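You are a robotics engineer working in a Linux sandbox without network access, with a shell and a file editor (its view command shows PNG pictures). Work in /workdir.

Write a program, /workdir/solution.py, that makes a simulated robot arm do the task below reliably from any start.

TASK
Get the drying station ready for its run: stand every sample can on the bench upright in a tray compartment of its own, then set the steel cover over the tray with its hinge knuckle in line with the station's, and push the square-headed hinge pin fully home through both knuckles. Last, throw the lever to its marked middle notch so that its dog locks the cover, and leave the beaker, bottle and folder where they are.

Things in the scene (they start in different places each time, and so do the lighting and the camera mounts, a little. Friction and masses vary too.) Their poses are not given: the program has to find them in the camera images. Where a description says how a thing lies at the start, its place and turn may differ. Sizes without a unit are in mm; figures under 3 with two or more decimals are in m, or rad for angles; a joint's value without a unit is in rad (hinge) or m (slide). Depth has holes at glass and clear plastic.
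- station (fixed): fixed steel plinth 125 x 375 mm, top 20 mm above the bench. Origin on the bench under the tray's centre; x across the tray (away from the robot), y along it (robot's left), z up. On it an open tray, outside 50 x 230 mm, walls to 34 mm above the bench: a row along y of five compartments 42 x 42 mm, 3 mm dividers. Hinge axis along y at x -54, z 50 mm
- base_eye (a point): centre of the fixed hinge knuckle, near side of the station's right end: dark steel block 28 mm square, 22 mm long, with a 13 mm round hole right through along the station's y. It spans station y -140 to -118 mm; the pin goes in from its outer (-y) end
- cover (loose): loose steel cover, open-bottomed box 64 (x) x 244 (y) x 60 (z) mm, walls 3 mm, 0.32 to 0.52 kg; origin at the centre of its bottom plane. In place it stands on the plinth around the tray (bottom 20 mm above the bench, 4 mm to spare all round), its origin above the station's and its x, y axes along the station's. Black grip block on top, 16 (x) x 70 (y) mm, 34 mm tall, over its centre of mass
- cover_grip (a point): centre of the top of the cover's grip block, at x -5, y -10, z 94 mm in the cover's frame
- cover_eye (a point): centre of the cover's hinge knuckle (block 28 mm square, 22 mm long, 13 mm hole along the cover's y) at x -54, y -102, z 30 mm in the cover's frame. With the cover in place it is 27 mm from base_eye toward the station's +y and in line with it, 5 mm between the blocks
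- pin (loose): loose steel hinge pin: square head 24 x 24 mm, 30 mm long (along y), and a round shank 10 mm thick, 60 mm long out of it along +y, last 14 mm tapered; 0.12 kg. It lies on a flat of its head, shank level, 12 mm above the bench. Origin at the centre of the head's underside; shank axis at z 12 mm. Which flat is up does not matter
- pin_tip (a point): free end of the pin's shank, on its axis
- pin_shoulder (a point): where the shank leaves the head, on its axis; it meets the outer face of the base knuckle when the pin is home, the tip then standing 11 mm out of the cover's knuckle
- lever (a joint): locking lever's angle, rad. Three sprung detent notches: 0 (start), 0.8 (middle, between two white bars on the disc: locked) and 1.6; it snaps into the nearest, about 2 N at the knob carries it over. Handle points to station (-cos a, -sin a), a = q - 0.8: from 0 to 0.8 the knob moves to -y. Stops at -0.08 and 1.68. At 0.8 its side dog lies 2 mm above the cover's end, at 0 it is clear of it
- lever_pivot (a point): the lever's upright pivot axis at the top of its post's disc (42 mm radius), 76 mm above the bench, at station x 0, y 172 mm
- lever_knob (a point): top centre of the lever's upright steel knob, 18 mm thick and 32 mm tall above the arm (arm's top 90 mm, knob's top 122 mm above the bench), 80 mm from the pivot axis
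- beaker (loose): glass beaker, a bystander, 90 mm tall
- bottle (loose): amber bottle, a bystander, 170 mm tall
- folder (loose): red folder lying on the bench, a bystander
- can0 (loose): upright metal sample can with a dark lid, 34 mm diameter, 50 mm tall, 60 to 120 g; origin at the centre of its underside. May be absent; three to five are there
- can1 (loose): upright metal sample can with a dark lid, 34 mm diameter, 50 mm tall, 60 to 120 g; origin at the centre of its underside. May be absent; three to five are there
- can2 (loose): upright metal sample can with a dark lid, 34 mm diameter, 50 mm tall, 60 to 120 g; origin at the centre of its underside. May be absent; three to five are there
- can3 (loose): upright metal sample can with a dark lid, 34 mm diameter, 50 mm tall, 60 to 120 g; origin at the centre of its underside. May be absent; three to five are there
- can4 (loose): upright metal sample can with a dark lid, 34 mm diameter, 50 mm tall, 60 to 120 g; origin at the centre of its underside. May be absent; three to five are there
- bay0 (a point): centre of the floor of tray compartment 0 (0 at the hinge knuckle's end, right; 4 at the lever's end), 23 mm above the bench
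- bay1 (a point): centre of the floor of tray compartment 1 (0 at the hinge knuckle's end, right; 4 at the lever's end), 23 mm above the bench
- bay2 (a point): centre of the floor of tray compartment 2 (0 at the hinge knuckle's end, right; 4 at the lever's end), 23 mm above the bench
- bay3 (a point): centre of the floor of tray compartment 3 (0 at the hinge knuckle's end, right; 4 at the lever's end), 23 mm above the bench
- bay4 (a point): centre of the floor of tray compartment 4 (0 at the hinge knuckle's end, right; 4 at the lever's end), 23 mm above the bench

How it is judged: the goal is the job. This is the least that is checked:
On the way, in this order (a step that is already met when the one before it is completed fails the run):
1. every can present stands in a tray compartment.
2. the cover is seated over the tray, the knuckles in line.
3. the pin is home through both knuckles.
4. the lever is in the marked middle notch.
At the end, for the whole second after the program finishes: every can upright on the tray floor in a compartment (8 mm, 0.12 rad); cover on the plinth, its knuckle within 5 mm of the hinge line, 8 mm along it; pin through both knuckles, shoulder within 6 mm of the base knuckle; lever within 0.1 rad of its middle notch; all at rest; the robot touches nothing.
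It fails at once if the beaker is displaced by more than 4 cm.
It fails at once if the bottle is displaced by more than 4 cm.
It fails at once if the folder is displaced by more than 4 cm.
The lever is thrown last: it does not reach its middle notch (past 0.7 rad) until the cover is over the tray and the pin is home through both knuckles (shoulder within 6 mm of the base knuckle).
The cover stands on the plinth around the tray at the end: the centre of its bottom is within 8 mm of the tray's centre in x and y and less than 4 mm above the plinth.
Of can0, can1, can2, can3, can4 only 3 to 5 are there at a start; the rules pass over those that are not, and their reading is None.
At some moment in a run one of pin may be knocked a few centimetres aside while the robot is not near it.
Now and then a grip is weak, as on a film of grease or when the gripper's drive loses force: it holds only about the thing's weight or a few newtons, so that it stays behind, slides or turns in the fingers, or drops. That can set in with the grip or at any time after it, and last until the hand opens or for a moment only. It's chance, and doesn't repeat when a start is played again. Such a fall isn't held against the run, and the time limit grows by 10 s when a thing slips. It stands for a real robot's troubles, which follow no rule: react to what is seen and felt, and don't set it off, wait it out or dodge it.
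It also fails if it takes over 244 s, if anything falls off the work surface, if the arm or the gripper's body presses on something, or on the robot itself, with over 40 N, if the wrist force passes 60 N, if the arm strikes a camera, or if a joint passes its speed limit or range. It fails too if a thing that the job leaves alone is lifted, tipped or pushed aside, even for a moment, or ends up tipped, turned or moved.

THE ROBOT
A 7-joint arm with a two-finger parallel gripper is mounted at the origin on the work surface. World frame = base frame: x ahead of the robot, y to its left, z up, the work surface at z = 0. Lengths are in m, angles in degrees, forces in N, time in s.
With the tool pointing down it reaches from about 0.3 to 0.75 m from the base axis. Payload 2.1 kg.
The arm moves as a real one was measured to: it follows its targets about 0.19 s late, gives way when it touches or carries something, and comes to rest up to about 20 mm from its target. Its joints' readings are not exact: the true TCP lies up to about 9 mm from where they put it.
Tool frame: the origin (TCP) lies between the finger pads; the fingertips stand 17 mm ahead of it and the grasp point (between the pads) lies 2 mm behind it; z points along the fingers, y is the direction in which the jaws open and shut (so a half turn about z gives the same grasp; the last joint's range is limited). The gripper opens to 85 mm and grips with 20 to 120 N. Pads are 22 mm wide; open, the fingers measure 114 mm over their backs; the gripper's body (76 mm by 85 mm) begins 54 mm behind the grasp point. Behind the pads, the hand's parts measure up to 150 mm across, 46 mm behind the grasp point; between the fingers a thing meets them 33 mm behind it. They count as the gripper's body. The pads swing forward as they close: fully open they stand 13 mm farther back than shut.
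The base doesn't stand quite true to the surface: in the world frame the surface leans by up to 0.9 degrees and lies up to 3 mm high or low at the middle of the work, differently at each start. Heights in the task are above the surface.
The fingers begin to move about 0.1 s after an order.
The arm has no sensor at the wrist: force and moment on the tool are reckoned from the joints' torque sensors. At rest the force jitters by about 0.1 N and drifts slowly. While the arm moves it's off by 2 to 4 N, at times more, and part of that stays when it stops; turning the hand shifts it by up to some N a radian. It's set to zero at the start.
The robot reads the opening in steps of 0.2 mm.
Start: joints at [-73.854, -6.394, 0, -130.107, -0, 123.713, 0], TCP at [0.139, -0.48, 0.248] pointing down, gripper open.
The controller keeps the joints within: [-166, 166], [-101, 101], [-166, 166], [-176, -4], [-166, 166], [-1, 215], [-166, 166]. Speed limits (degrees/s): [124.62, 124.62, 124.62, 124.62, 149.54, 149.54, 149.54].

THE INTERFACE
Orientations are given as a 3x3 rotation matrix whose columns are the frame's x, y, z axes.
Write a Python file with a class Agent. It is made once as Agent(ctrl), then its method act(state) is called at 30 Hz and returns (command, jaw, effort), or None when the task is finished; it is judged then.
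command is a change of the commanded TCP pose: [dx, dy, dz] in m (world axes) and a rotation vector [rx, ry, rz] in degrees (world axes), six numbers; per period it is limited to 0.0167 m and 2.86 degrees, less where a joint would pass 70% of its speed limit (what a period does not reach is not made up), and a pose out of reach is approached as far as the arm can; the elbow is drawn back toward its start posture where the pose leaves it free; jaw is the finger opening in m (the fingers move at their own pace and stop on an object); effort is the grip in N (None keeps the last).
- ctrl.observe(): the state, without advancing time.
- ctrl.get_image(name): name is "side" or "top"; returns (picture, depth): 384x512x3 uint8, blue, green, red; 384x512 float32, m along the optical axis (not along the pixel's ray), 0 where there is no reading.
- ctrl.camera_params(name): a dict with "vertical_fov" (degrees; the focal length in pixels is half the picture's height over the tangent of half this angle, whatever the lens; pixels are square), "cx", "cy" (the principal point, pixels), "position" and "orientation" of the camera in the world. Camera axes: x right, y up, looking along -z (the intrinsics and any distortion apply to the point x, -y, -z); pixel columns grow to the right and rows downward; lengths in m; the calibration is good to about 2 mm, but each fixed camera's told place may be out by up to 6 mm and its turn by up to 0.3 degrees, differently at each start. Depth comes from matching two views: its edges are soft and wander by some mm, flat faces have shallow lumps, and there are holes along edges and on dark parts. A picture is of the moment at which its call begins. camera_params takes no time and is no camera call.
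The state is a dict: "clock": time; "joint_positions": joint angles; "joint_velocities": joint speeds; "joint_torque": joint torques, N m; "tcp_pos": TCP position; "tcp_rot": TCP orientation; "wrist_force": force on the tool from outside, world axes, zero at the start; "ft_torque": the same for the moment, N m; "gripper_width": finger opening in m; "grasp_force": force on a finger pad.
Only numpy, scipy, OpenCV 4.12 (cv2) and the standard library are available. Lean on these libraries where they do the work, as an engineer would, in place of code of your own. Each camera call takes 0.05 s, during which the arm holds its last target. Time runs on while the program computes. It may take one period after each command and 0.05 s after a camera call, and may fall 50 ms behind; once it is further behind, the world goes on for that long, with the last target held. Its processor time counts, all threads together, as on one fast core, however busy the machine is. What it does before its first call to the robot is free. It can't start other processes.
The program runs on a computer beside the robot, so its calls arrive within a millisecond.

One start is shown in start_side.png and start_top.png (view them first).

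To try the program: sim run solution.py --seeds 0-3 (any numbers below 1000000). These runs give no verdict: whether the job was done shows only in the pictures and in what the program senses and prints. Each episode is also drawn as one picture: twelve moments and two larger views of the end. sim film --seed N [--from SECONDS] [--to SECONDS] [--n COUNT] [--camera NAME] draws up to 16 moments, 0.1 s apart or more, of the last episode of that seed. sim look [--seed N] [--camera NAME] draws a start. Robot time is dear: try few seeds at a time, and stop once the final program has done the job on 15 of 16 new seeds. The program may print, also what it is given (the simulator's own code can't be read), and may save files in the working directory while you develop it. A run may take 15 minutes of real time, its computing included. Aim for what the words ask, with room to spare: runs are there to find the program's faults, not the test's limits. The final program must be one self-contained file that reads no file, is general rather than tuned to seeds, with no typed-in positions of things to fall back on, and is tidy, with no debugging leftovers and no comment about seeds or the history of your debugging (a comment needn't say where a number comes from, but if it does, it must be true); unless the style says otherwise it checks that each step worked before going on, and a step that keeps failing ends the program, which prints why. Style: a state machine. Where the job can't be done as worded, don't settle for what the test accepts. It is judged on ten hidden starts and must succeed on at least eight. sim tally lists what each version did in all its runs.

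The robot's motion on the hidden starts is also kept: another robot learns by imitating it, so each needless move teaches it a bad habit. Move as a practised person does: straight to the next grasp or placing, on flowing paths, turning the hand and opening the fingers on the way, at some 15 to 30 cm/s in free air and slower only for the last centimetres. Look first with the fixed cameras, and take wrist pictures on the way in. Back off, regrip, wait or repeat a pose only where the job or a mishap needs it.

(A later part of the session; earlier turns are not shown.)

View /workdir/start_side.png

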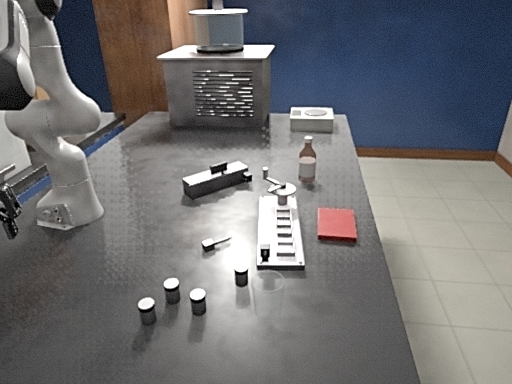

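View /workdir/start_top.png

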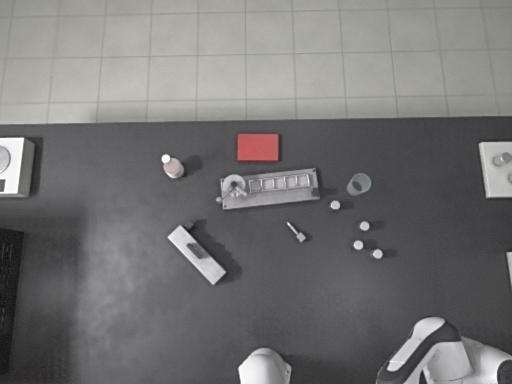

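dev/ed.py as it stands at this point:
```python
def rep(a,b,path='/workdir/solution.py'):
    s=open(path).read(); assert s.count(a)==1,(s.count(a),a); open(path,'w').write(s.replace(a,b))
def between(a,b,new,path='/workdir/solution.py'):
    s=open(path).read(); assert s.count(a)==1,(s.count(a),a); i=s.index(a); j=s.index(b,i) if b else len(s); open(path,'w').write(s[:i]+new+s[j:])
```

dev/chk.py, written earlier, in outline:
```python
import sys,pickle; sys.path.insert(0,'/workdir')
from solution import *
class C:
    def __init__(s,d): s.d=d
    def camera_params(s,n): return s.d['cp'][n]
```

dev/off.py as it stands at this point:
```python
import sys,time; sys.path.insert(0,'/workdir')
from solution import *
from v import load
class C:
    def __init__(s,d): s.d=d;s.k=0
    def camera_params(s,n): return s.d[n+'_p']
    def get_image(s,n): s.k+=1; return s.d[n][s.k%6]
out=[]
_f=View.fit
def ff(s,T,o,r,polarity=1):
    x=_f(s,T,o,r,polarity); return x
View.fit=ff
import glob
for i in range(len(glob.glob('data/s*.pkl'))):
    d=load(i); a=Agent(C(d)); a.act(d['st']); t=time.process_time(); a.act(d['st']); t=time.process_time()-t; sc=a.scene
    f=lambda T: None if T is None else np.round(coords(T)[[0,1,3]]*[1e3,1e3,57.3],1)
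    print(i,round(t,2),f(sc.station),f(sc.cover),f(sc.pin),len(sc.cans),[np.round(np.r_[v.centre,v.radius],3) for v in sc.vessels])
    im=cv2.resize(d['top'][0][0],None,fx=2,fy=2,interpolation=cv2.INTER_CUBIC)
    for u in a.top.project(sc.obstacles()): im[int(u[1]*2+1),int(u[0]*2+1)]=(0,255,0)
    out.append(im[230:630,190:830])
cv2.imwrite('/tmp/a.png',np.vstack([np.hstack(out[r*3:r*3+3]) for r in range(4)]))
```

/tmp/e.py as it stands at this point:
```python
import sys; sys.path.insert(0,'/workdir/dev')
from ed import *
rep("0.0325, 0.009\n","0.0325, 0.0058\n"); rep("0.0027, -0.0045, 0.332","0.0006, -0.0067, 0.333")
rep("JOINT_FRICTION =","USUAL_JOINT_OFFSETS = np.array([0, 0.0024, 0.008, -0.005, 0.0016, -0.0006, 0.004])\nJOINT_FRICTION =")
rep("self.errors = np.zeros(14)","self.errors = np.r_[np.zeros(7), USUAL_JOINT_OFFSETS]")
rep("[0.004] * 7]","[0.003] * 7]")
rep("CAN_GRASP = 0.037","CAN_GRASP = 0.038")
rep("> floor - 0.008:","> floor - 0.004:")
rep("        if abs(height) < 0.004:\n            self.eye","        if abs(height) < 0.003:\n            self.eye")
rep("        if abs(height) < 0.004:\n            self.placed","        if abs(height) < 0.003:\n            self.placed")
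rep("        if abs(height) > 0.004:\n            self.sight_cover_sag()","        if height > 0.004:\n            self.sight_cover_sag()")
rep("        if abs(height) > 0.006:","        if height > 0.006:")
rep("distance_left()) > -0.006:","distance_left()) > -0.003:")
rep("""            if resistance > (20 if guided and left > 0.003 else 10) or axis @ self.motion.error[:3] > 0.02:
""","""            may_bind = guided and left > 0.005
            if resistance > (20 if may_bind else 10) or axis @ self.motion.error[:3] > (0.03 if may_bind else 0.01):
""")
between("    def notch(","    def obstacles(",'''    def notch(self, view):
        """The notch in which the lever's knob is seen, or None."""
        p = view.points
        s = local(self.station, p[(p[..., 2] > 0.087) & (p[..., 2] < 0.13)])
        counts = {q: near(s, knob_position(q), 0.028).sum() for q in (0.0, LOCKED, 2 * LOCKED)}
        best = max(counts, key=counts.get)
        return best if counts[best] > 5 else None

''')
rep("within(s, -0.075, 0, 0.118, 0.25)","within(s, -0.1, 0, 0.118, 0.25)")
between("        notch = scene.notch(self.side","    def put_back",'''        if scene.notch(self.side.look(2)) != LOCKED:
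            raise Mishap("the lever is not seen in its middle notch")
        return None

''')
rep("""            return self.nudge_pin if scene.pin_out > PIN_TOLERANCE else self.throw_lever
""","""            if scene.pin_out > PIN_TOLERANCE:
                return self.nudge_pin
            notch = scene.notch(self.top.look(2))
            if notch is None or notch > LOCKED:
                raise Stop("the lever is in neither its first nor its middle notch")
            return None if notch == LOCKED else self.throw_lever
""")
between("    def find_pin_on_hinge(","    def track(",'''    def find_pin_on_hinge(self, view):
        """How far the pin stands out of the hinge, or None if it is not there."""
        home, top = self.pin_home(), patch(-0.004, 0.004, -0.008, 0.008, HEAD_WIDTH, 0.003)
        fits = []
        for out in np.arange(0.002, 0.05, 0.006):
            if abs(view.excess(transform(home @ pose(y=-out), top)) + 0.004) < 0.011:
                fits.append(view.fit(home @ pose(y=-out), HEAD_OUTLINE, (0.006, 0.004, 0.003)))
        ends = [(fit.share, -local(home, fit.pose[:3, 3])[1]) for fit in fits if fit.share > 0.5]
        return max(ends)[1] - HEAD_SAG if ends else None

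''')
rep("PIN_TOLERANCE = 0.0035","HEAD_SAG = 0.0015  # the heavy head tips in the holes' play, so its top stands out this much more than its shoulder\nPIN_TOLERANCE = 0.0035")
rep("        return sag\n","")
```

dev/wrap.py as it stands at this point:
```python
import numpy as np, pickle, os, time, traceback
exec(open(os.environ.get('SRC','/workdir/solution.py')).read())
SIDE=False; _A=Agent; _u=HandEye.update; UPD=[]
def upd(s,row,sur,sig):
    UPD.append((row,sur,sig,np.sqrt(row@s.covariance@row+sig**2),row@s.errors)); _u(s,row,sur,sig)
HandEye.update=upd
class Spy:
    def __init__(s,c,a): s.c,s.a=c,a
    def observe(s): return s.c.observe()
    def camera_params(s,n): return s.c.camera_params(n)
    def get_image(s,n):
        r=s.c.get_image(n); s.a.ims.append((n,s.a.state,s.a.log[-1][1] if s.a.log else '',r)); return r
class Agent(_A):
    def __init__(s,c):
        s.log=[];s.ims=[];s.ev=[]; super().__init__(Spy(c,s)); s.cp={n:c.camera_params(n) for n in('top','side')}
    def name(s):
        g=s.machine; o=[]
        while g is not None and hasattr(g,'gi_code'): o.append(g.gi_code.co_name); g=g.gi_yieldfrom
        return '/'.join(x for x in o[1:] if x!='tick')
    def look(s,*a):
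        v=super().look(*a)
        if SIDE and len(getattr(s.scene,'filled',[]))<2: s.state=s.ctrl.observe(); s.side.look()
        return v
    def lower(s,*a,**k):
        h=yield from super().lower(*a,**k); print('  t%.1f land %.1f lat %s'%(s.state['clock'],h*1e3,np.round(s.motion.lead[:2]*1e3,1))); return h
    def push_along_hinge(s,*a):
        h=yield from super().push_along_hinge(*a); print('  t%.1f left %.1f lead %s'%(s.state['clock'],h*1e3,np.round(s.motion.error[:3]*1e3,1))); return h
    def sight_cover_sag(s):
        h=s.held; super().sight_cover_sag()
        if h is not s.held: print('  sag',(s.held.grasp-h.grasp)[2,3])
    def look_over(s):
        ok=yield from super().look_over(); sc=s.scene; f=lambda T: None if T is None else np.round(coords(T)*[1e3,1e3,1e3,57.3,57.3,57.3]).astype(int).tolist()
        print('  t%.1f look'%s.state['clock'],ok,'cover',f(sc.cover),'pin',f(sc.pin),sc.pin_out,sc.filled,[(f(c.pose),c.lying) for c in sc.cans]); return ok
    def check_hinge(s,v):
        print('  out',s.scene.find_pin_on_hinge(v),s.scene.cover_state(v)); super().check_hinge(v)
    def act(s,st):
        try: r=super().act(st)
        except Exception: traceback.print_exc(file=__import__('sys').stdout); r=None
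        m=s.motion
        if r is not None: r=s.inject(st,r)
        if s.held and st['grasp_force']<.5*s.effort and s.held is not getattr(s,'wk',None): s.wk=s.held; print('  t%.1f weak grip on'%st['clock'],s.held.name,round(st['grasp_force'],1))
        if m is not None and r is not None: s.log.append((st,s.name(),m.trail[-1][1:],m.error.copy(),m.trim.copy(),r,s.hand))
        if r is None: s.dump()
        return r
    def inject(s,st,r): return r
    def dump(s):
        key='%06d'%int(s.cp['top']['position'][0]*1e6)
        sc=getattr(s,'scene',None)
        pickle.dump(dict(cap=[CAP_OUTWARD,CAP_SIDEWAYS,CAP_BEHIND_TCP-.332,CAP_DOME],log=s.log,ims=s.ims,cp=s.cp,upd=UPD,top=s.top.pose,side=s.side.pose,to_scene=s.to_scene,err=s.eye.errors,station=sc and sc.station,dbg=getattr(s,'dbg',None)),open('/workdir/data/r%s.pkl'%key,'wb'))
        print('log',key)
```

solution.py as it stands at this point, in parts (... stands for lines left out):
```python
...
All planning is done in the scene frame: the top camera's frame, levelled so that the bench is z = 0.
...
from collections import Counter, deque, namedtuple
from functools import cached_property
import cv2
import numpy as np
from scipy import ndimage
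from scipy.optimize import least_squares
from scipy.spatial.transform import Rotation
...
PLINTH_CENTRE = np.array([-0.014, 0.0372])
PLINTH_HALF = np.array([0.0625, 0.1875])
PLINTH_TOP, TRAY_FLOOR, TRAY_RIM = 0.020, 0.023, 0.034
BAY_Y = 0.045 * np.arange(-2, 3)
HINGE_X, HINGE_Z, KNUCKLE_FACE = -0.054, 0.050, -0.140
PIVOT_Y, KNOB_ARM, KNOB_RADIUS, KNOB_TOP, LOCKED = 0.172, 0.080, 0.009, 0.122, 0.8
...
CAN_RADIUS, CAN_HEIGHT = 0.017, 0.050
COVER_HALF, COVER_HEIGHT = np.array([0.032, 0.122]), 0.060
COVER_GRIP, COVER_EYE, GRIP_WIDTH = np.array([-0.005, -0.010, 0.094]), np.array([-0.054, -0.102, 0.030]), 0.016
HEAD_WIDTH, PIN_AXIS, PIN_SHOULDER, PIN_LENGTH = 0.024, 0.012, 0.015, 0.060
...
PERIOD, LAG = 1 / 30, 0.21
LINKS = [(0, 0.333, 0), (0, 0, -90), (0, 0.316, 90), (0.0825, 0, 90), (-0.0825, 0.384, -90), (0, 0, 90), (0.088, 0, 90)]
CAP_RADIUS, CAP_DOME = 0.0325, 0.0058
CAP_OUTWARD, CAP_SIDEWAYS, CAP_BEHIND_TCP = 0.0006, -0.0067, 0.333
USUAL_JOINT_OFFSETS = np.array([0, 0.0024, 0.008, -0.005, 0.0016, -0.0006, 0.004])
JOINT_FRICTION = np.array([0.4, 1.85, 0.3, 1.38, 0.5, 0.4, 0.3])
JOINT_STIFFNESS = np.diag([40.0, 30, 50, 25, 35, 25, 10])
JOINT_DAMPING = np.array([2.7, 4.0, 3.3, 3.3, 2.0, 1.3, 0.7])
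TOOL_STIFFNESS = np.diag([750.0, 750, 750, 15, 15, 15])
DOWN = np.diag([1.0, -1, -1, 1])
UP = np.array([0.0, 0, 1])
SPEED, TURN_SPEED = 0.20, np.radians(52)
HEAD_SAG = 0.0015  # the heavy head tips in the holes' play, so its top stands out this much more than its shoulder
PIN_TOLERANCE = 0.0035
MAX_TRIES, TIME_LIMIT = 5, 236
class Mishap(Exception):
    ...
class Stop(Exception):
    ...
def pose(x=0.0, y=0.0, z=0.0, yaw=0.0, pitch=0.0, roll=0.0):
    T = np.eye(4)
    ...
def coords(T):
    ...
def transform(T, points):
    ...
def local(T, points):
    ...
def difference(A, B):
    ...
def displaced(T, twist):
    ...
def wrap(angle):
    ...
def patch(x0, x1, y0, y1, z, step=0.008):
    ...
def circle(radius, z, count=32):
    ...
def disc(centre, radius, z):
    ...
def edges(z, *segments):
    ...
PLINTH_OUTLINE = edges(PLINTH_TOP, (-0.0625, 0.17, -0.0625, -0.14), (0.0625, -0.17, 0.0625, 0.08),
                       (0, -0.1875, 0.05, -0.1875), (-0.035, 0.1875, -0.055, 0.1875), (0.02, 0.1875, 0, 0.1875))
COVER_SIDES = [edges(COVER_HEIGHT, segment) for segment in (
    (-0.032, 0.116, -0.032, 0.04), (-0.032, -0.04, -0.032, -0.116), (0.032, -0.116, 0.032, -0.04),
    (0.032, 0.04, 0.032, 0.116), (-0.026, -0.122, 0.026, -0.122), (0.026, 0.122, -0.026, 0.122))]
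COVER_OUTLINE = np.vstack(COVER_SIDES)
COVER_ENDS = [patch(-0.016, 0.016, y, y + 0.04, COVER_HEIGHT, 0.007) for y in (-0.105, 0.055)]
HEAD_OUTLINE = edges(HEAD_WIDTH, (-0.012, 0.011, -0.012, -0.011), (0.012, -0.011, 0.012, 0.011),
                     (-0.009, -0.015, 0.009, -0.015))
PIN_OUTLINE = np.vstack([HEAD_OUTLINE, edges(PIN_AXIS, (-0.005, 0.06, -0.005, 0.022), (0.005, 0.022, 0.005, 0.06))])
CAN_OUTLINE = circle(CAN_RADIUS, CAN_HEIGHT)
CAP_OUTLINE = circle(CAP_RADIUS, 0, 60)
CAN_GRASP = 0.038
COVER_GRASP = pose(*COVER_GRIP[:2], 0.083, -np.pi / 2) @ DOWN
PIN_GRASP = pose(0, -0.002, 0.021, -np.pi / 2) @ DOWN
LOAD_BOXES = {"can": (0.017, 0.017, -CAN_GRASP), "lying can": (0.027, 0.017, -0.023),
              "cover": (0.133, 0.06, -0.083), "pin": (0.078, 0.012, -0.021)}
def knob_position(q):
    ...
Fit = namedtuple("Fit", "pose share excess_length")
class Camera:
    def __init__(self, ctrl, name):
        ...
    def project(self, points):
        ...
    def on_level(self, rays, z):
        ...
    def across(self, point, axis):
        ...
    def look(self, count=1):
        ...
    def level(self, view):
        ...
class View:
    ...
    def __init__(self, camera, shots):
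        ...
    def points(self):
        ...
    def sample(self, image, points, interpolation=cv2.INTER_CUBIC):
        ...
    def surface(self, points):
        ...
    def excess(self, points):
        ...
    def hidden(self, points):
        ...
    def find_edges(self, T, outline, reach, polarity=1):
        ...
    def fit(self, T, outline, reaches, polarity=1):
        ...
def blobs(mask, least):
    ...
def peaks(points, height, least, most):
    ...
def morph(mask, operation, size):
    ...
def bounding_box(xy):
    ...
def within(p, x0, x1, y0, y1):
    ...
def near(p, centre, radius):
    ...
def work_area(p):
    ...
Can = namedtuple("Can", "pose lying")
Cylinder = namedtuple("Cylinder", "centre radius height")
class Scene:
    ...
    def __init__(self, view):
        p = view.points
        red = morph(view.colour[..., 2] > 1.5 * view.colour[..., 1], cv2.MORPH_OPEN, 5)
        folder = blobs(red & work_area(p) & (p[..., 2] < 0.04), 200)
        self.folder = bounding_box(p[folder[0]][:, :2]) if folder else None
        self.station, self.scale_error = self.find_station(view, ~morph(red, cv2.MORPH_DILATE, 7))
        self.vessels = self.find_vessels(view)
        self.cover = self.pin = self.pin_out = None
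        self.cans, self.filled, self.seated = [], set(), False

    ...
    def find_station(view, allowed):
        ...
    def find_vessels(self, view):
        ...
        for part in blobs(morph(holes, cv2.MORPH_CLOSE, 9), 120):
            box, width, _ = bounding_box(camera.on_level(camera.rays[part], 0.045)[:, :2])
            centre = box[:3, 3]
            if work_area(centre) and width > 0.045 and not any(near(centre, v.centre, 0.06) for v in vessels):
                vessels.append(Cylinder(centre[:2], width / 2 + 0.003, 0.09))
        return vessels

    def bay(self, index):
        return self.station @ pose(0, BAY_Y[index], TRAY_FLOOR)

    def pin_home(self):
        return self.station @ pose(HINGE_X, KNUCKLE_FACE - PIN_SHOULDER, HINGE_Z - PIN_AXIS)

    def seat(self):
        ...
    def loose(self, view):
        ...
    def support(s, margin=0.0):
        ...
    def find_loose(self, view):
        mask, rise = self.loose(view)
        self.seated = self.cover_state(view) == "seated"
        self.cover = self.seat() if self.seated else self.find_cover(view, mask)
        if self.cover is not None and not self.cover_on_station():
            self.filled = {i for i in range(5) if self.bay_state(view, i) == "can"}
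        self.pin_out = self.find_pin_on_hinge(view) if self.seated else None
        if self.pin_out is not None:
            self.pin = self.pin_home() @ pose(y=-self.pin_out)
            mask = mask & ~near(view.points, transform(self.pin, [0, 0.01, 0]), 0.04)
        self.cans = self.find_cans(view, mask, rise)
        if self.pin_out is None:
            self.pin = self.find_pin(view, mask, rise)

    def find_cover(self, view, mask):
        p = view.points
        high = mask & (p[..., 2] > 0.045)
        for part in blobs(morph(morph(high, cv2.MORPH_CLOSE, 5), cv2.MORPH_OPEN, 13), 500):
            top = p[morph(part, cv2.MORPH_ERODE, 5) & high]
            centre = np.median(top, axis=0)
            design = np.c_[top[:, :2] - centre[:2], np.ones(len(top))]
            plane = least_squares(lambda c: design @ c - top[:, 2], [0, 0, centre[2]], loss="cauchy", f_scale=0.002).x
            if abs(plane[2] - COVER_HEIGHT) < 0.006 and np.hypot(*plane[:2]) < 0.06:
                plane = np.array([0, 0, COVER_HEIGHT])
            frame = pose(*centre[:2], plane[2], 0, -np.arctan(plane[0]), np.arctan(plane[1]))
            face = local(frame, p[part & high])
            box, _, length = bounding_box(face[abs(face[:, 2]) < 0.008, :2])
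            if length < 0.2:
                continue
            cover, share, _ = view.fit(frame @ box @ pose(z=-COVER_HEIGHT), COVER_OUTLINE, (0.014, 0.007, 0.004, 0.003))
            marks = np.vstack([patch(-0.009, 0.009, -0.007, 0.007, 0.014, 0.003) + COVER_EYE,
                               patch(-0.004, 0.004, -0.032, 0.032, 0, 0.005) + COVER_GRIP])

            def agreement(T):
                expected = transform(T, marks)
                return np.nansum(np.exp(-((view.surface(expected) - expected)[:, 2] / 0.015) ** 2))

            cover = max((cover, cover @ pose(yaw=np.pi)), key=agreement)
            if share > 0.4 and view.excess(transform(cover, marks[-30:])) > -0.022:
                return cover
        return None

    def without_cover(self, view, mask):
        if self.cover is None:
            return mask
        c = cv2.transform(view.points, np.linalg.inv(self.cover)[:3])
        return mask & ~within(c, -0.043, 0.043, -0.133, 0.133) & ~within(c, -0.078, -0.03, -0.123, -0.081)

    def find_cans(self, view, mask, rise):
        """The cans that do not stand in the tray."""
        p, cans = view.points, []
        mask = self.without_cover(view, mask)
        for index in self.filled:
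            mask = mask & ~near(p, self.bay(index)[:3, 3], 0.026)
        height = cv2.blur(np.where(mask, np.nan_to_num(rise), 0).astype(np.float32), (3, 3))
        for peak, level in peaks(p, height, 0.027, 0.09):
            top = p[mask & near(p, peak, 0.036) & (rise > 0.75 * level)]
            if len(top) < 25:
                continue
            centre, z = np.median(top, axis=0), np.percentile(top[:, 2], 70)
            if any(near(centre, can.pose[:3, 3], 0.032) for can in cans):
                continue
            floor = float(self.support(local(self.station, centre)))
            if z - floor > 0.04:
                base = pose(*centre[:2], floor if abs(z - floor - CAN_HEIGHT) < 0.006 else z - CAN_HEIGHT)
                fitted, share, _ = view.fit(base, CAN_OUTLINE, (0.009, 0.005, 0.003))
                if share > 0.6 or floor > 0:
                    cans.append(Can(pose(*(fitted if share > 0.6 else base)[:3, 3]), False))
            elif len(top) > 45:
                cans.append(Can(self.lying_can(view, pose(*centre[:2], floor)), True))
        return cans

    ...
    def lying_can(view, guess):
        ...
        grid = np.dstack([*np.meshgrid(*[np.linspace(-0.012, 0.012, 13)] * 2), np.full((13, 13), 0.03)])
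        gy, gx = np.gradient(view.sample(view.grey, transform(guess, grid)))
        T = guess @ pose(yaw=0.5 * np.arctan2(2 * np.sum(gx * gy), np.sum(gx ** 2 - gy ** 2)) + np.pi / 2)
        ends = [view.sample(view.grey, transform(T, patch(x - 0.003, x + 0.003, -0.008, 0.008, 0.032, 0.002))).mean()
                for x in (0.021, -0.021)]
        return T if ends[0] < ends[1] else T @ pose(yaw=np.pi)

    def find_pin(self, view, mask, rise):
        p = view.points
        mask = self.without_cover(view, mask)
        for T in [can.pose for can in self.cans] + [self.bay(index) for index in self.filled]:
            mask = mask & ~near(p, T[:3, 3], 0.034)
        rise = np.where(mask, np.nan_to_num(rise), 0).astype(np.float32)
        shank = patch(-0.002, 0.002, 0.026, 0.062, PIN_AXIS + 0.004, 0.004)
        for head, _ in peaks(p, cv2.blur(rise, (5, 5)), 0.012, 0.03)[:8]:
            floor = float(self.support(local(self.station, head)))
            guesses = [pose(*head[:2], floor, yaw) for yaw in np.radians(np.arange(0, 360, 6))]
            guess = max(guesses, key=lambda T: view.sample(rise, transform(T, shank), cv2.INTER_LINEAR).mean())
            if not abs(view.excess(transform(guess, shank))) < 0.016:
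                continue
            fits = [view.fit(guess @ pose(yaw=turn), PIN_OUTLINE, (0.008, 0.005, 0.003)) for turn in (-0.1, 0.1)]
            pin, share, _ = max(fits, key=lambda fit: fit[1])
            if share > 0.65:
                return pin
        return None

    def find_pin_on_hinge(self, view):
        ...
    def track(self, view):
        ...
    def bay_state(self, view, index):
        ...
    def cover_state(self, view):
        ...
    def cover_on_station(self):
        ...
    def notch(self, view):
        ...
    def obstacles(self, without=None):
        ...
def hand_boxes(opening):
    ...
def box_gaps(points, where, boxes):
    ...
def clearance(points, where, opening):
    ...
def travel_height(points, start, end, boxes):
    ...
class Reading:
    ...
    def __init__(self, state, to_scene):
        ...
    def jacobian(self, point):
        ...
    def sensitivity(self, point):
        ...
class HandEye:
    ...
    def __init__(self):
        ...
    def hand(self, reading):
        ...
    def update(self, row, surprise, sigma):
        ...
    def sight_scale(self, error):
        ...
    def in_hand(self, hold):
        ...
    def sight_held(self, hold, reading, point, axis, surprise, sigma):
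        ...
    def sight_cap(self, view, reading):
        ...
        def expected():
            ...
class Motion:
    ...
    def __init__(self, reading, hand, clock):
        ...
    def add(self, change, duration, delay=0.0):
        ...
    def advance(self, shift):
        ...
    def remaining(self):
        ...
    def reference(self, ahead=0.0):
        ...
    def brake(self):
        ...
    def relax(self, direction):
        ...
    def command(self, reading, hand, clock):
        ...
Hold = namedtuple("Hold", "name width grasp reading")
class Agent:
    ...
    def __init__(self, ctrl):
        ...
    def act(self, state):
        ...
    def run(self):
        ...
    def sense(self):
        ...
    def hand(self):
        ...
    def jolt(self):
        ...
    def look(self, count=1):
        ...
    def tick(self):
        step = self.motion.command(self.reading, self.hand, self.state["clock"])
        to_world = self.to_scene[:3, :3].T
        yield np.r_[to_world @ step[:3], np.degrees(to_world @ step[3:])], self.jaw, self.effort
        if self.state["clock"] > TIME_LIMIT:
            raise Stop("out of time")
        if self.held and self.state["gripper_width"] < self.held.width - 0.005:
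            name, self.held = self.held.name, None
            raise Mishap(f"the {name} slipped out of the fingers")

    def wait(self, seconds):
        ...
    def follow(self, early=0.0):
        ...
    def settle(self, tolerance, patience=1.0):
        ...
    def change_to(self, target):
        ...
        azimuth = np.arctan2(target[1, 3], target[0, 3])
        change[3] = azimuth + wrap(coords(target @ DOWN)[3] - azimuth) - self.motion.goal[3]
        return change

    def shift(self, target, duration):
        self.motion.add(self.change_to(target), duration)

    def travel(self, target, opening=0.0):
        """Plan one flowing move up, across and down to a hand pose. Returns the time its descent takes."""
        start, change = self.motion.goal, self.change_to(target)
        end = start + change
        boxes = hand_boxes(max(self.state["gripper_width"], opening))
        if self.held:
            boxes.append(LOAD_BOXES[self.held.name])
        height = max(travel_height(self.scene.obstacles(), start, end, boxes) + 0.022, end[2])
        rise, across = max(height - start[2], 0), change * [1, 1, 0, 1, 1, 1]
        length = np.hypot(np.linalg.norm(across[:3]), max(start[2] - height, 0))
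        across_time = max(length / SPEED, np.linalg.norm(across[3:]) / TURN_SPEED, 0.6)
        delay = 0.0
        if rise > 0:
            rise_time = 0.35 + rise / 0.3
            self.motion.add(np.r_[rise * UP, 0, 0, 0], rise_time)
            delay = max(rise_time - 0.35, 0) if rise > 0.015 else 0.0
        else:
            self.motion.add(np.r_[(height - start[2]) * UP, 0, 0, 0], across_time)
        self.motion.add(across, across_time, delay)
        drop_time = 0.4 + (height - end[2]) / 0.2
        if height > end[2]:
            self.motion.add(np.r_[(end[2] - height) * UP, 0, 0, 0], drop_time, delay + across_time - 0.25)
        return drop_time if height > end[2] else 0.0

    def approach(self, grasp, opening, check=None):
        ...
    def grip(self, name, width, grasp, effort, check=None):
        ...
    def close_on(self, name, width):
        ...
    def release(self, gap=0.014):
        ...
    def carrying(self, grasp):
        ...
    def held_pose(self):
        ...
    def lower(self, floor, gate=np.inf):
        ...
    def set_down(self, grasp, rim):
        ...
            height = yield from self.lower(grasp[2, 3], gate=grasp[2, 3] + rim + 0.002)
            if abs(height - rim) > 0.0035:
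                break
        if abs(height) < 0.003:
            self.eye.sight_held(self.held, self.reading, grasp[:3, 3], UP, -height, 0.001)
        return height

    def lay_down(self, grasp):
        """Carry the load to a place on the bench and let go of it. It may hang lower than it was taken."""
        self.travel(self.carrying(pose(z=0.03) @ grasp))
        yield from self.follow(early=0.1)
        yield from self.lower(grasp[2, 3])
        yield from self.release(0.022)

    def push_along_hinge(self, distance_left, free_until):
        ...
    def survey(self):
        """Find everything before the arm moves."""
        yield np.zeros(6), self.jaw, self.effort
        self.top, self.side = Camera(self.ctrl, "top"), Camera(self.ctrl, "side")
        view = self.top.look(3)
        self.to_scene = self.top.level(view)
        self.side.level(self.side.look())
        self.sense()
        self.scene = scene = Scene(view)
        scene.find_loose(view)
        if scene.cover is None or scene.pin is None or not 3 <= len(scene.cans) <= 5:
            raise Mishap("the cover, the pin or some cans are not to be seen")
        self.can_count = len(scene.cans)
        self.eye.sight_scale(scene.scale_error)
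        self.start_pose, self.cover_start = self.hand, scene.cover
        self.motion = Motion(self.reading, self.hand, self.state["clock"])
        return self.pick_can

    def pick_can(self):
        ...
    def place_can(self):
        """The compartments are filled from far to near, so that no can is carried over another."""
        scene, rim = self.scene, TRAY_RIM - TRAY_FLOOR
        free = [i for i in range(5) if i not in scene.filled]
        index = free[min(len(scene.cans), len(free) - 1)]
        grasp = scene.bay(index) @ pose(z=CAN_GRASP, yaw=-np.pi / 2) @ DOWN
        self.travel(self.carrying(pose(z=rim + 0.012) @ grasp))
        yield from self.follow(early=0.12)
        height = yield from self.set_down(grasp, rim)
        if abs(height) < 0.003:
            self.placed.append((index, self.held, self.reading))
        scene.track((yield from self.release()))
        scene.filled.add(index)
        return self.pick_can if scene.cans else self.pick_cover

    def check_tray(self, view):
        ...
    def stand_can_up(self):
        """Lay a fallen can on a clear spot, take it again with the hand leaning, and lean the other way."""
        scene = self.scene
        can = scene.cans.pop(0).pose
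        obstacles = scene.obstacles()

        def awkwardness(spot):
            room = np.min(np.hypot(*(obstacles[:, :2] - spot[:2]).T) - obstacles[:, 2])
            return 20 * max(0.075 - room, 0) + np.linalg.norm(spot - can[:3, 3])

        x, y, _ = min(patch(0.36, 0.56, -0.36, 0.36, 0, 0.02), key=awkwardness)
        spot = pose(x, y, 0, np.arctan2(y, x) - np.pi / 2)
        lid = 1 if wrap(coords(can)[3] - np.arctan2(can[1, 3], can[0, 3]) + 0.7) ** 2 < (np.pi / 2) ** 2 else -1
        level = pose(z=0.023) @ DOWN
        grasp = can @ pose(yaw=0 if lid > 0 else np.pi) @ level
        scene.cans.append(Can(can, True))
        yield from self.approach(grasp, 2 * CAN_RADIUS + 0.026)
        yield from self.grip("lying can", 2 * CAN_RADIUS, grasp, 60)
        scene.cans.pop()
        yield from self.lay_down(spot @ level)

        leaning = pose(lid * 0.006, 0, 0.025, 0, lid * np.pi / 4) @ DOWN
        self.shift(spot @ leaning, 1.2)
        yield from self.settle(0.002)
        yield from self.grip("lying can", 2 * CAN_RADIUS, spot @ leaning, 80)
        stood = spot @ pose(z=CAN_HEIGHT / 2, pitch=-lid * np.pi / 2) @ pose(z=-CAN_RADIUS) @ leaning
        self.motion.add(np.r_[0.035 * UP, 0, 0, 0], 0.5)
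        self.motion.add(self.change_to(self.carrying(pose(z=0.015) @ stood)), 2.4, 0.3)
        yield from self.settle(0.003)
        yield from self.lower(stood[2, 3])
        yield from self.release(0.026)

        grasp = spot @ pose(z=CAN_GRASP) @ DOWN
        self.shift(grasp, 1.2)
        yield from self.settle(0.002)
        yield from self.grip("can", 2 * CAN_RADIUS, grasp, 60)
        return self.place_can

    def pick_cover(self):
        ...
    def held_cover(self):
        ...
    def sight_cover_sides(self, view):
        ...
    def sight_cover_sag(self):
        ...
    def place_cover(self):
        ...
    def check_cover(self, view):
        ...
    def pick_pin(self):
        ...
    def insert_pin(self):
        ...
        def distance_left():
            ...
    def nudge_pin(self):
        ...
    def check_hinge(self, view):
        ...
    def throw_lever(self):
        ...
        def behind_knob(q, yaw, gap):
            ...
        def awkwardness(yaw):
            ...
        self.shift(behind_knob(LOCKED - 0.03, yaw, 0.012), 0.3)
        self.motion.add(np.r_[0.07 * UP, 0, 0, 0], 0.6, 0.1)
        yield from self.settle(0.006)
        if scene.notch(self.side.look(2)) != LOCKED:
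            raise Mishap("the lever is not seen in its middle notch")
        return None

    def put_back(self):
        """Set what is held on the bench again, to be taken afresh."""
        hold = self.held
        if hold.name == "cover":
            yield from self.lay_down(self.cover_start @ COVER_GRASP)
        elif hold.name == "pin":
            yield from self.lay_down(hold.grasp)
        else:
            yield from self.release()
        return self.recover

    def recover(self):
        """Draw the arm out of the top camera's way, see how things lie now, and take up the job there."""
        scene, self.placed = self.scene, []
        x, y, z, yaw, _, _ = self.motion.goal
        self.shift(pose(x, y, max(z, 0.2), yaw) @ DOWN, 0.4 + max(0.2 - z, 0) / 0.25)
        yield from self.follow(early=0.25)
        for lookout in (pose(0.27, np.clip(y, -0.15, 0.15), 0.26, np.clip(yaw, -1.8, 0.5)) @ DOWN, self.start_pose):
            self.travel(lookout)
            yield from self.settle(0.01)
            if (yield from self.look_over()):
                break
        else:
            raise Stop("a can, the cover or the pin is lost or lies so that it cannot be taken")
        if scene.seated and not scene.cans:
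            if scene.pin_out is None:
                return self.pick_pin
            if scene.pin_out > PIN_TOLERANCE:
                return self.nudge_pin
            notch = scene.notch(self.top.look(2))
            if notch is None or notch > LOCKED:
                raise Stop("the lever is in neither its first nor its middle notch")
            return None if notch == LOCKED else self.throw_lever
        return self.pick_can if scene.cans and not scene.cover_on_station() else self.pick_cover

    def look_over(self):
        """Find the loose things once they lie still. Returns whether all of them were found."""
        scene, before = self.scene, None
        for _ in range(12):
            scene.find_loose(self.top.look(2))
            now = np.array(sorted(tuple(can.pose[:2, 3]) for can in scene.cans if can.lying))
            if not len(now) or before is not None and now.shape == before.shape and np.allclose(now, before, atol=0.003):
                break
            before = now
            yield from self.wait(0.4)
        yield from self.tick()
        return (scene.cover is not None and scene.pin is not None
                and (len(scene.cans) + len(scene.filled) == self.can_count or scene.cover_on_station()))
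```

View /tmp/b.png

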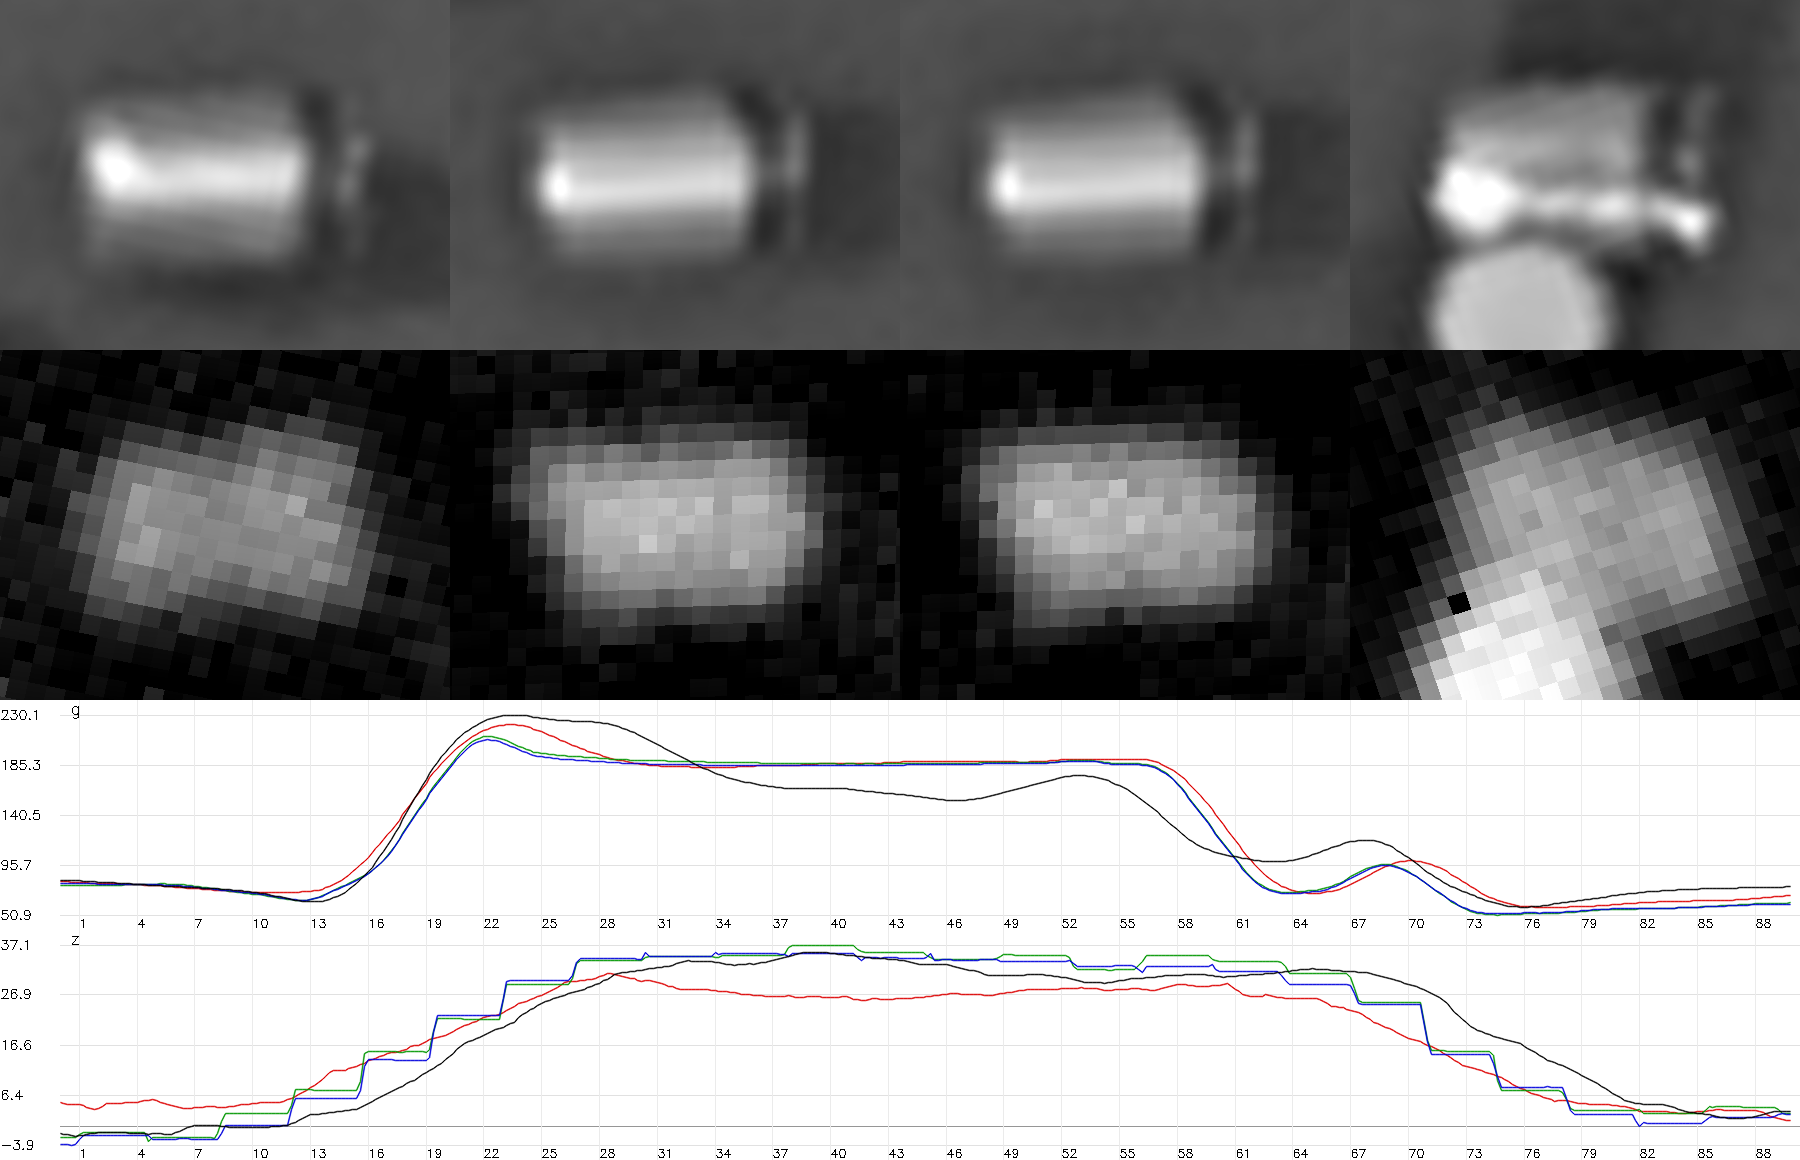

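```bash
cd /workdir; cat > /tmp/e.py <<'E'
import sys; sys.path.insert(0,'/workdir/dev')
from ed import *
between("    def find_cans(","    def find_pin(",'''    def unexplained(self, view, mask):
        """The part of the mask that the cover and the standing cans do not account for."""
        if self.cover is not None:
            c = cv2.transform(view.points, np.linalg.inv(self.cover)[:3])
            mask = mask & ~within(c, -0.043, 0.043, -0.133, 0.133) & ~within(c, -0.078, -0.03, -0.123, -0.081)
        for T in [can.pose for can in self.cans if not can.lying] + [self.bay(index) for index in self.filled]:
            mask = mask & ~near(view.points, T[:3, 3], 0.026)
        return mask

    def can_tops(self, view, mask, rise, least, most):
        """Middle and height of each summit that is broad enough for a can, the floor under it and its area in pixels."""
        p, mask, tops = view.points, self.unexplained(view, mask), []
        height = cv2.blur(np.where(mask, np.nan_to_num(rise), 0).astype(np.float32), (3, 3))
        for peak, level in peaks(p, height, least, most):
            top = p[mask & near(p, peak, 0.045 if level < 0.04 else 0.03) & (rise > 0.72 * level)]
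            if len(top) >= 25:
                centre = np.r_[np.median(top[:, :2], axis=0), np.percentile(top[:, 2], 70)]
                if not any(near(centre, other[0], 0.03) for other in tops):
                    tops.append((centre, float(self.support(local(self.station, centre))), len(top)))
        return tops

    def find_standing_cans(self, view, mask, rise):
        cans = []
        for (x, y, z), floor, _ in self.can_tops(view, mask, rise, 0.036, 0.09):
            base = pose(x, y, floor if abs(z - floor - CAN_HEIGHT) < 0.007 else z - CAN_HEIGHT)
            fitted, share, _ = view.fit(base, CAN_OUTLINE, (0.009, 0.005, 0.003))
            if z - floor > 0.041 and (share > 0.6 or floor > 0):
                cans.append(Can(pose(*(fitted if share > 0.6 else base)[:3, 3]), False))
        return cans

    def find_lying_cans(self, view, mask, rise):
        """Each one's pose is under its middle, x toward the lid."""
        cans = []
        for (x, y, z), floor, area in self.can_tops(view, mask, rise, 0.02, 0.046):
            if area < 45:
                continue
            # The shine on the body runs along the axis.
            T = pose(x, y, max(z - 2 * CAN_RADIUS, floor - 0.008) if floor else 0)
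            grid = np.dstack([*np.meshgrid(*[np.linspace(-0.012, 0.012, 13)] * 2), np.full((13, 13), 0.03)])
            gy, gx = np.gradient(view.sample(view.grey, transform(T, grid)))
            T = T @ pose(yaw=0.5 * np.arctan2(2 * np.sum(gx * gy), np.sum(gx ** 2 - gy ** 2)) + np.pi / 2)
            # The 42 mm of bright body lie off centre, and beyond the dark lid comes its bright rim. One sample per mm.
            strip = np.dstack([*np.meshgrid(np.arange(-50, 51) / 1000, np.arange(-8, 9, 2) / 1000), np.full((9, 101), 0.03)])
            grey = view.sample(view.grey, transform(T, strip)).mean(axis=0)
            slope = ndimage.gaussian_filter1d(grey, 1.5, order=1)
            body = max(range(38, 63), key=lambda i: slope[i - 21] - slope[i + 21])
            rim = {end: grey[body + 30 * end] - (grey[body + 25 * end] + grey[body + 35 * end]) / 2 for end in (1, -1)}
            lid = 1 if (50 - body) / 4 + (rim[1] - rim[-1]) / 15 > 0 else -1
            cans.append(Can(T @ pose((body - 50 + 4 * lid) / 1000, yaw=0 if lid > 0 else np.pi), True))
        return cans

''')
between("    def without_cover(","    def unexplained(","")
between("        mask = self.without_cover(view, mask)\n        for T in","        rise = np.where(mask","        mask = self.unexplained(view, mask)\n")
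between("        self.pin_out = self.find_pin_on_hinge(view) if","    def find_cover(",'''        self.pin_out = self.find_pin_on_hinge(view) if self.seated else None
        self.cans = []
        if self.pin_out is not None:
            self.pin = self.pin_home() @ pose(y=-self.pin_out)
            return
        self.cans = self.find_standing_cans(view, mask, rise)
        self.pin = self.find_pin(view, mask, rise)
        if self.pin is not None:
            mask = mask & ~within(cv2.transform(view.points, np.linalg.inv(self.pin)[:3]), -0.02, 0.02, -0.023, 0.08)
        self.cans += self.find_lying_cans(view, mask, rise)[:self.can_count - len(self.cans) - len(self.filled)]

''')
rep("[:self.can_count - len(self.cans) - len(self.filled)]","[:max(self.missing_cans(), 0)]")
rep("self.cans, self.filled, self.seated = [], set(), False","self.cans, self.filled, self.seated, self.can_count = [], set(), False, 0")
rep("        self.can_count = len(scene.cans)\n","        scene.can_count = len(scene.cans)\n")
rep("    def bay(self",'''    def missing_cans(self):
        return self.can_count - len(self.cans) - len(self.filled)

    def bay(self''')
rep("""        return (scene.cover is not None and scene.pin is not None
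                and (len(scene.cans) + len(scene.filled) == self.can_count or scene.cover_on_station()))""",
"""        if scene.cover is None:
            return False
        if scene.seated and not scene.cans:
            return scene.pin is not None
        return bool(scene.cans) or not scene.missing_cans() or scene.cover_on_station()""")
rep("Returns whether all of them were found.","Returns whether what the next step needs was found.")
rep("index = free[min(len(scene.cans), len(free) - 1)]","index = free[max(scene.can_count - len(scene.filled) - 1, 0)]")
rep("        return self.pick_can if scene.cans else self.pick_cover\n\n    def check_tray","        return self.pick_can if scene.cans else self.recover if scene.missing_cans() > 0 else self.pick_cover\n\n    def check_tray")
between("    def put_back(","    def recover(",'''    def put_back(self):
        """Set what is still held on the bench again, to be taken afresh."""
        hold, self.held = self.held, None
        yield from self.wait(0.3)
        if self.state["gripper_width"] > 0.003:
            self.held = hold._replace(width=self.state["gripper_width"])
            yield from self.lay_down(self.cover_start @ COVER_GRASP if hold.name == "cover" else hold.grasp, sag=0.03)
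        return self.recover

''')
rep('''            name, self.held = self.held.name, None
            raise Mishap(f"the {name} slipped out of the fingers")''','''            raise Mishap(f"the {self.held.name} slipped in the fingers")''')
between("    def lay_down(","        yield from self.follow(early=0.1)\n        yield from self.lower",'''    def lay_down(self, grasp, sag=0.0):
        """Carry the load to a place on the bench and let go of it. It may hang as much as `sag` lower than it was taken."""
        self.travel(self.carrying(pose(z=0.015 + sag) @ grasp), headroom=0.022 + sag)
''')
rep("def travel(self, target, opening=0.0):","def travel(self, target, opening=0.0, headroom=0.022):")
rep("boxes) + 0.022, end[2])","boxes) + headroom, end[2])")
rep("self.carrying(pose(z=0.015) @ stood)","self.carrying(pose(z=0.018) @ stood)")
rep("self.motion.add(np.r_[0.035 * UP, 0, 0, 0], 0.5)","self.motion.add(np.r_[0.04 * UP, 0, 0, 0], 0.5)")
E
python3 /tmp/e.py; cat > dev/rl.py <<'E'
from chk import *
for k in sys.argv[1:]:
    k,t,n=k.split(':'); d=pickle.load(open('data/r%s.pkl'%k,'rb')); cam=Camera(C(d),'top'); cam.pose=d['top']; I=[x for x in d['ims'] if x[0]=='top']
    sc=Scene(View(cam,[x[3] for x in I[:3]])); sc.can_count=int(n)
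    sc.find_loose(View(cam,[x[3] for x in sorted(I,key=lambda x:abs(x[1]['clock']-float(t)))[:2]]))
    f=lambda T: None if T is None else np.round(coords(T)*[1e3,1e3,1e3,57.3,57.3,57.3]).astype(int).tolist()
    print(k,'cover',f(sc.cover),'pin',f(sc.pin),sc.pin_out,sc.filled,[(f(c.pose)[:4],c.lying) for c in sc.cans])
E
python3 dev/rl.py A:8.3:5 B:9.2:5 B:7:5 C:43:6 D:16.7:5 A:58:5; OMP_NUM_THREADS=1 python3 dev/off.py | cut -c1-76; time sim run dev/wrap.py --seeds 8-15
```

```text
A cover [401, 438, 2, 158, 3, 0] pin [598, -146, 0, -166, 0, 0] None set() [([410, -277, 0, 0], False), ([471, -254, 0, 0], False)]
B cover [372, 425, 0, 130, 0, 0] pin [440, 78, 0, 12, 0, 0] None set() [([497, -158, 0, 0], False), ([457, -393, 0, 0], False), ([370, -282, 0, 0], False), ([456, -261, 0, 0], False), ([478, -190, 0, 147], True)]
B cover [372, 425, 0, 130, 0, 0] pin [440, 78, 0, 12, 0, 0] None set() [([458, -393, 0, 0], False), ([497, -158, 0, 0], False), ([370, -282, 0, 0], False), ([456, -261, 0, 0], False), ([480, -190, 0, 145], True)]
C cover None pin [499, 58, 0, -60, 0, 0] None set() [([658, 1, 38, -5], True), ([654, 90, 37, 152], True), ([650, 36, 37, -8], True), ([659, -85, 37, 178], True)]
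D cover [456, 341, 0, 156, 0, 0] pin [440, -117, 0, -6, 0, 0] None set() [([454, -488, 0, 0], False), ([535, -438, 0, 0], False), ([406, -336, 0, -90], True)]
A cover [532, 39, 20, -8, 0, 0] pin [350, -66, 0, -158, 0, 0] None set() []
0 0.59 [629.9 -19.9  -8.5] [362.9 409.7 166.1] [445.1 189.8  45.2] 5 [array(
1 0.49 [680.7  59.9   7.8] [382.4 439.4 149.6] [533.5  -9.6 -28.5] 4 [array(
2 0.54 [ 695.8 -117.8   -7. ] [512.  354.9 123. ] [486.5  29.7   8.3] 4 [arr
3 0.48 [631.5  -9.1   1.4] [417.5 248.  141. ] [475.1  31.6  -2.6] 4 [array(
4 0.44 [531.8  39.4  -7.5] [397.7 439.6 158.6] [400.9 154.2   3.3] 3 [array(
5 0.55 [644.3   9.7  -4. ] [372.1 424.5 129.7] [440.6  78.1  12.3] 5 [array(
6 0.56 [656.8  -2.5  -1.9] [535.5 248.4 151.4] [508.2  14.1 -34. ] 5 [array(
7 0.47 [667.3 -63.   -4.6] [456.  341.1 156.5] [ 492.3 -134.5  -39.5] 4 [arr
8 0.57 [611.5 -76.9   4.8] [363.7 282.7 150.7] [455.8  67.6  -5.2] 5 [array(
9 0.51 [664.4   7.7   4.6] [368.5 276.  143. ] [466.1  27.9 -43.3] 4 [array(
10 0.56 [577.8 -50.2  -6.2] [383.9 282.7 142.5] [445.4 119.6  18.4] 5 [array
11 0.38 [590.1 -99.   -8. ] [414.2 384.1 174. ] [ 430.9 -111.7    5.7] 4 [ar
seed 8: ran (59.0 s, 0.07 s of it while the program computed)
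  peaks (forces smoothed over 0.04 s; joint_speed as a share of its limit): {'wrist_N': 8.75, 'joint_speed': 0.37}
  printed:
      t7.2 land -0.5 lat [-1.  -0.2]
      t13.6 land -0.4 lat [-0.9  0.3]
      t20.2 land -0.7 lat [-1.3  0.4]
      t26.4 land -0.7 lat [-0.8  0.1]
      t33.2 land -0.6 lat [-1. -0.]
      t42.8 land 0.8 lat [-0.2 -0.5]
      t52.1 left 3.2 lead [ 0.1 10.3 -0.5]
      out 0.0012605069743996792 seated
    Done at 57.6 s.
    log 384227
seed 9: ran (58.58 s, 0.07 s of it while the program computed)
  peaks (forces smoothed over 0.04 s; joint_speed as a share of its limit): {'wrist_N': 8.09, 'joint_speed': 0.55}
  printed:
      t7.3 land -1.9 lat [0.5 0.1]
      t12.9 land -0.4 lat [-1.1 -0.4]
      t18.5 land -1.0 lat [-0.7 -0.5]
      t24.7 land -0.7 lat [-0.5 -0. ]
      t34.4 land -0.6 lat [-2.1 -0.2]
      t37.3 weak grip on pin 38.7
      t42.4 left -3.2 lead [ 0.3  5.5 -0.6]
      out 0.012566866517320918 seated
    44.6 s, throw_lever: the pin is not home
      t47.1 look True cover [664, 8, 20, 5, 0, 0] pin [624, -163, 38, 5, 0, 0] 0.012370798686866658 {0, 1, 2, 3} []
      t51.4 left -1.0 lead [-0.2 10.7 -2.5]
      out -0.00041372627563044653 seated
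    Done at 57.2 s.
    log 369276
seed 10: ran (58.29 s, 0.09 s of it while the program computed)
  peaks (forces smoothed over 0.04 s; joint_speed as a share of its limit): {'wrist_N': 9.91, 'joint_speed': 0.56}
  printed:
      t7.1 land -3.1 lat [0.4 0.3]
      t14.7 land -2.3 lat [-1.3  0.5]
      t17.8 weak grip on can 28.7
      t20.9 land -4.2 lat [-1.2  0.5]
      t26.7 land -1.2 lat [-0.8  0.2]
      t33.3 land -1.0 lat [-2.3  0.7]
      t37.8 weak grip on cover 38.4
      t43.0 land 2.3 lat [ 0.2 -0.5]
      t51.4 left 1.5 lead [ 2.4 10.   0.8]
      out -0.0011284311094905681 seated
    Done at 56.9 s.
    log 395938
seed 11: ran (50.79 s, 0.06 s of it while the program computed)
  peaks (forces smoothed over 0.04 s; joint_speed as a share of its limit): {'wrist_N': 8.35, 'joint_speed': 0.67}
  printed:
      t6.4 land 0.4 lat [ 0.7 -0. ]
      t13.0 land -0.2 lat [-0.5  0.3]
      t20.0 land -0.8 lat [-0.4  0. ]
      t25.5 land -1.1 lat [-0.   0.7]
      t36.5 land 1.4 lat [-0.5 -0.6]
      t43.9 left 1.2 lead [2.3 9.9 0.1]
      out 0.0004642361991995291 seated
    Done at 49.4 s.
    log 344305
seed 12: ran (56.44 s, 0.07 s of it while the program computed)
  peaks (forces smoothed over 0.04 s; joint_speed as a share of its limit): {'wrist_N': 7.8, 'joint_speed': 0.55}
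  printed:
      t7.0 land -3.5 lat [0.4 0.9]
      t13.5 land -2.0 lat [0.1 0. ]
      t19.9 land -1.5 lat [-0.1 -0.1]
      t25.9 land -1.4 lat [ 0.2 -0.6]
      t32.1 land -1.3 lat [-0.3 -0.1]
      t41.9 land -0.0 lat [-0.2 -0.4]
      t49.6 left 1.5 lead [ 1.  10.5  0.1]
      out 0.0011184103147533334 seated
    Done at 55.0 s.
    log 351620
seed 13: ran (44.83 s)
  peaks (forces smoothed over 0.04 s; joint_speed as a share of its limit): {'wrist_N': 8.74, 'joint_speed': 0.54}
  printed:
      t3.9 weak grip on can 26.4
      t6.9 land -4.2 lat [-0.5  0.2]
      t12.2 land -1.2 lat [-0.1  0.6]
      t18.6 land -2.0 lat [0.4 0.3]
      t29.2 land -4.0 lat [-0.3 -0.8]
      t37.9 left 1.8 lead [ 1.6 10.7  0.7]
      out -0.0004544864796274849 seated
    Done at 43.4 s.
    log 391366
seed 14: ran (43.9 s)
  peaks (forces smoothed over 0.04 s; joint_speed as a share of its limit): {'wrist_N': 8.79, 'joint_speed': 0.45}
  printed:
      t7.2 land -0.7 lat [0.1 0.3]
      t12.4 land -1.0 lat [-0.1 -0.3]
      t19.5 land -0.7 lat [-0.5  0.3]
      t29.2 land 0.7 lat [-0.1  0.3]
      t37.0 left 0.5 lead [-0.8 10.3 -0.6]
      out -0.0007590564206849302 seated
    Done at 42.5 s.
    log 367094
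seed 15: ran (50.69 s, 0.06 s of it while the program computed)
  peaks (forces smoothed over 0.04 s; joint_speed as a share of its limit): {'wrist_N': 15.1, 'joint_speed': 0.56}
  printed:
      t6.6 land -0.7 lat [0.1 0.4]
      t12.3 land -1.0 lat [ 0.2 -0.2]
      t18.3 land -1.2 lat [-0.7  0.2]
      t24.0 land -0.7 lat [ 0.1 -0.2]
      t29.4 weak grip on cover 38.8
      sag -0.0056226165969458786
      t34.3 land 0.9 lat [-0.3 -0.1]
    34.5 s, pick_pin: the pin is no longer where it was
      t36.9 look True cover [556, -39, 20, -8, 0, 0] pin [367, 8, 0, 42, 0, 0] None {0, 1, 2, 3} []
      t43.8 left -0.9 lead [ 2.6 10.   0.2]
      out 0.00036277417733052934 seated
    Done at 49.3 s.
    log 349042
seed 8 drawn, picture: /workdir/pics/film_42_8.png
seed 9 drawn, picture: /workdir/pics/film_42_9.png
seed 10 drawn, picture: /workdir/pics/film_42_10.png
seed 11 drawn, picture: /workdir/pics/film_42_11.png
seed 12 drawn, picture: /workdir/pics/film_42_12.png
seed 13 drawn, picture: /workdir/pics/film_42_13.png
seed 14 drawn, picture: /workdir/pics/film_42_14.png
seed 15 drawn, picture: /workdir/pics/film_42_15.png
8 run

real	7m18.785s
user	0m0.069s
sys	0m0.017s
```

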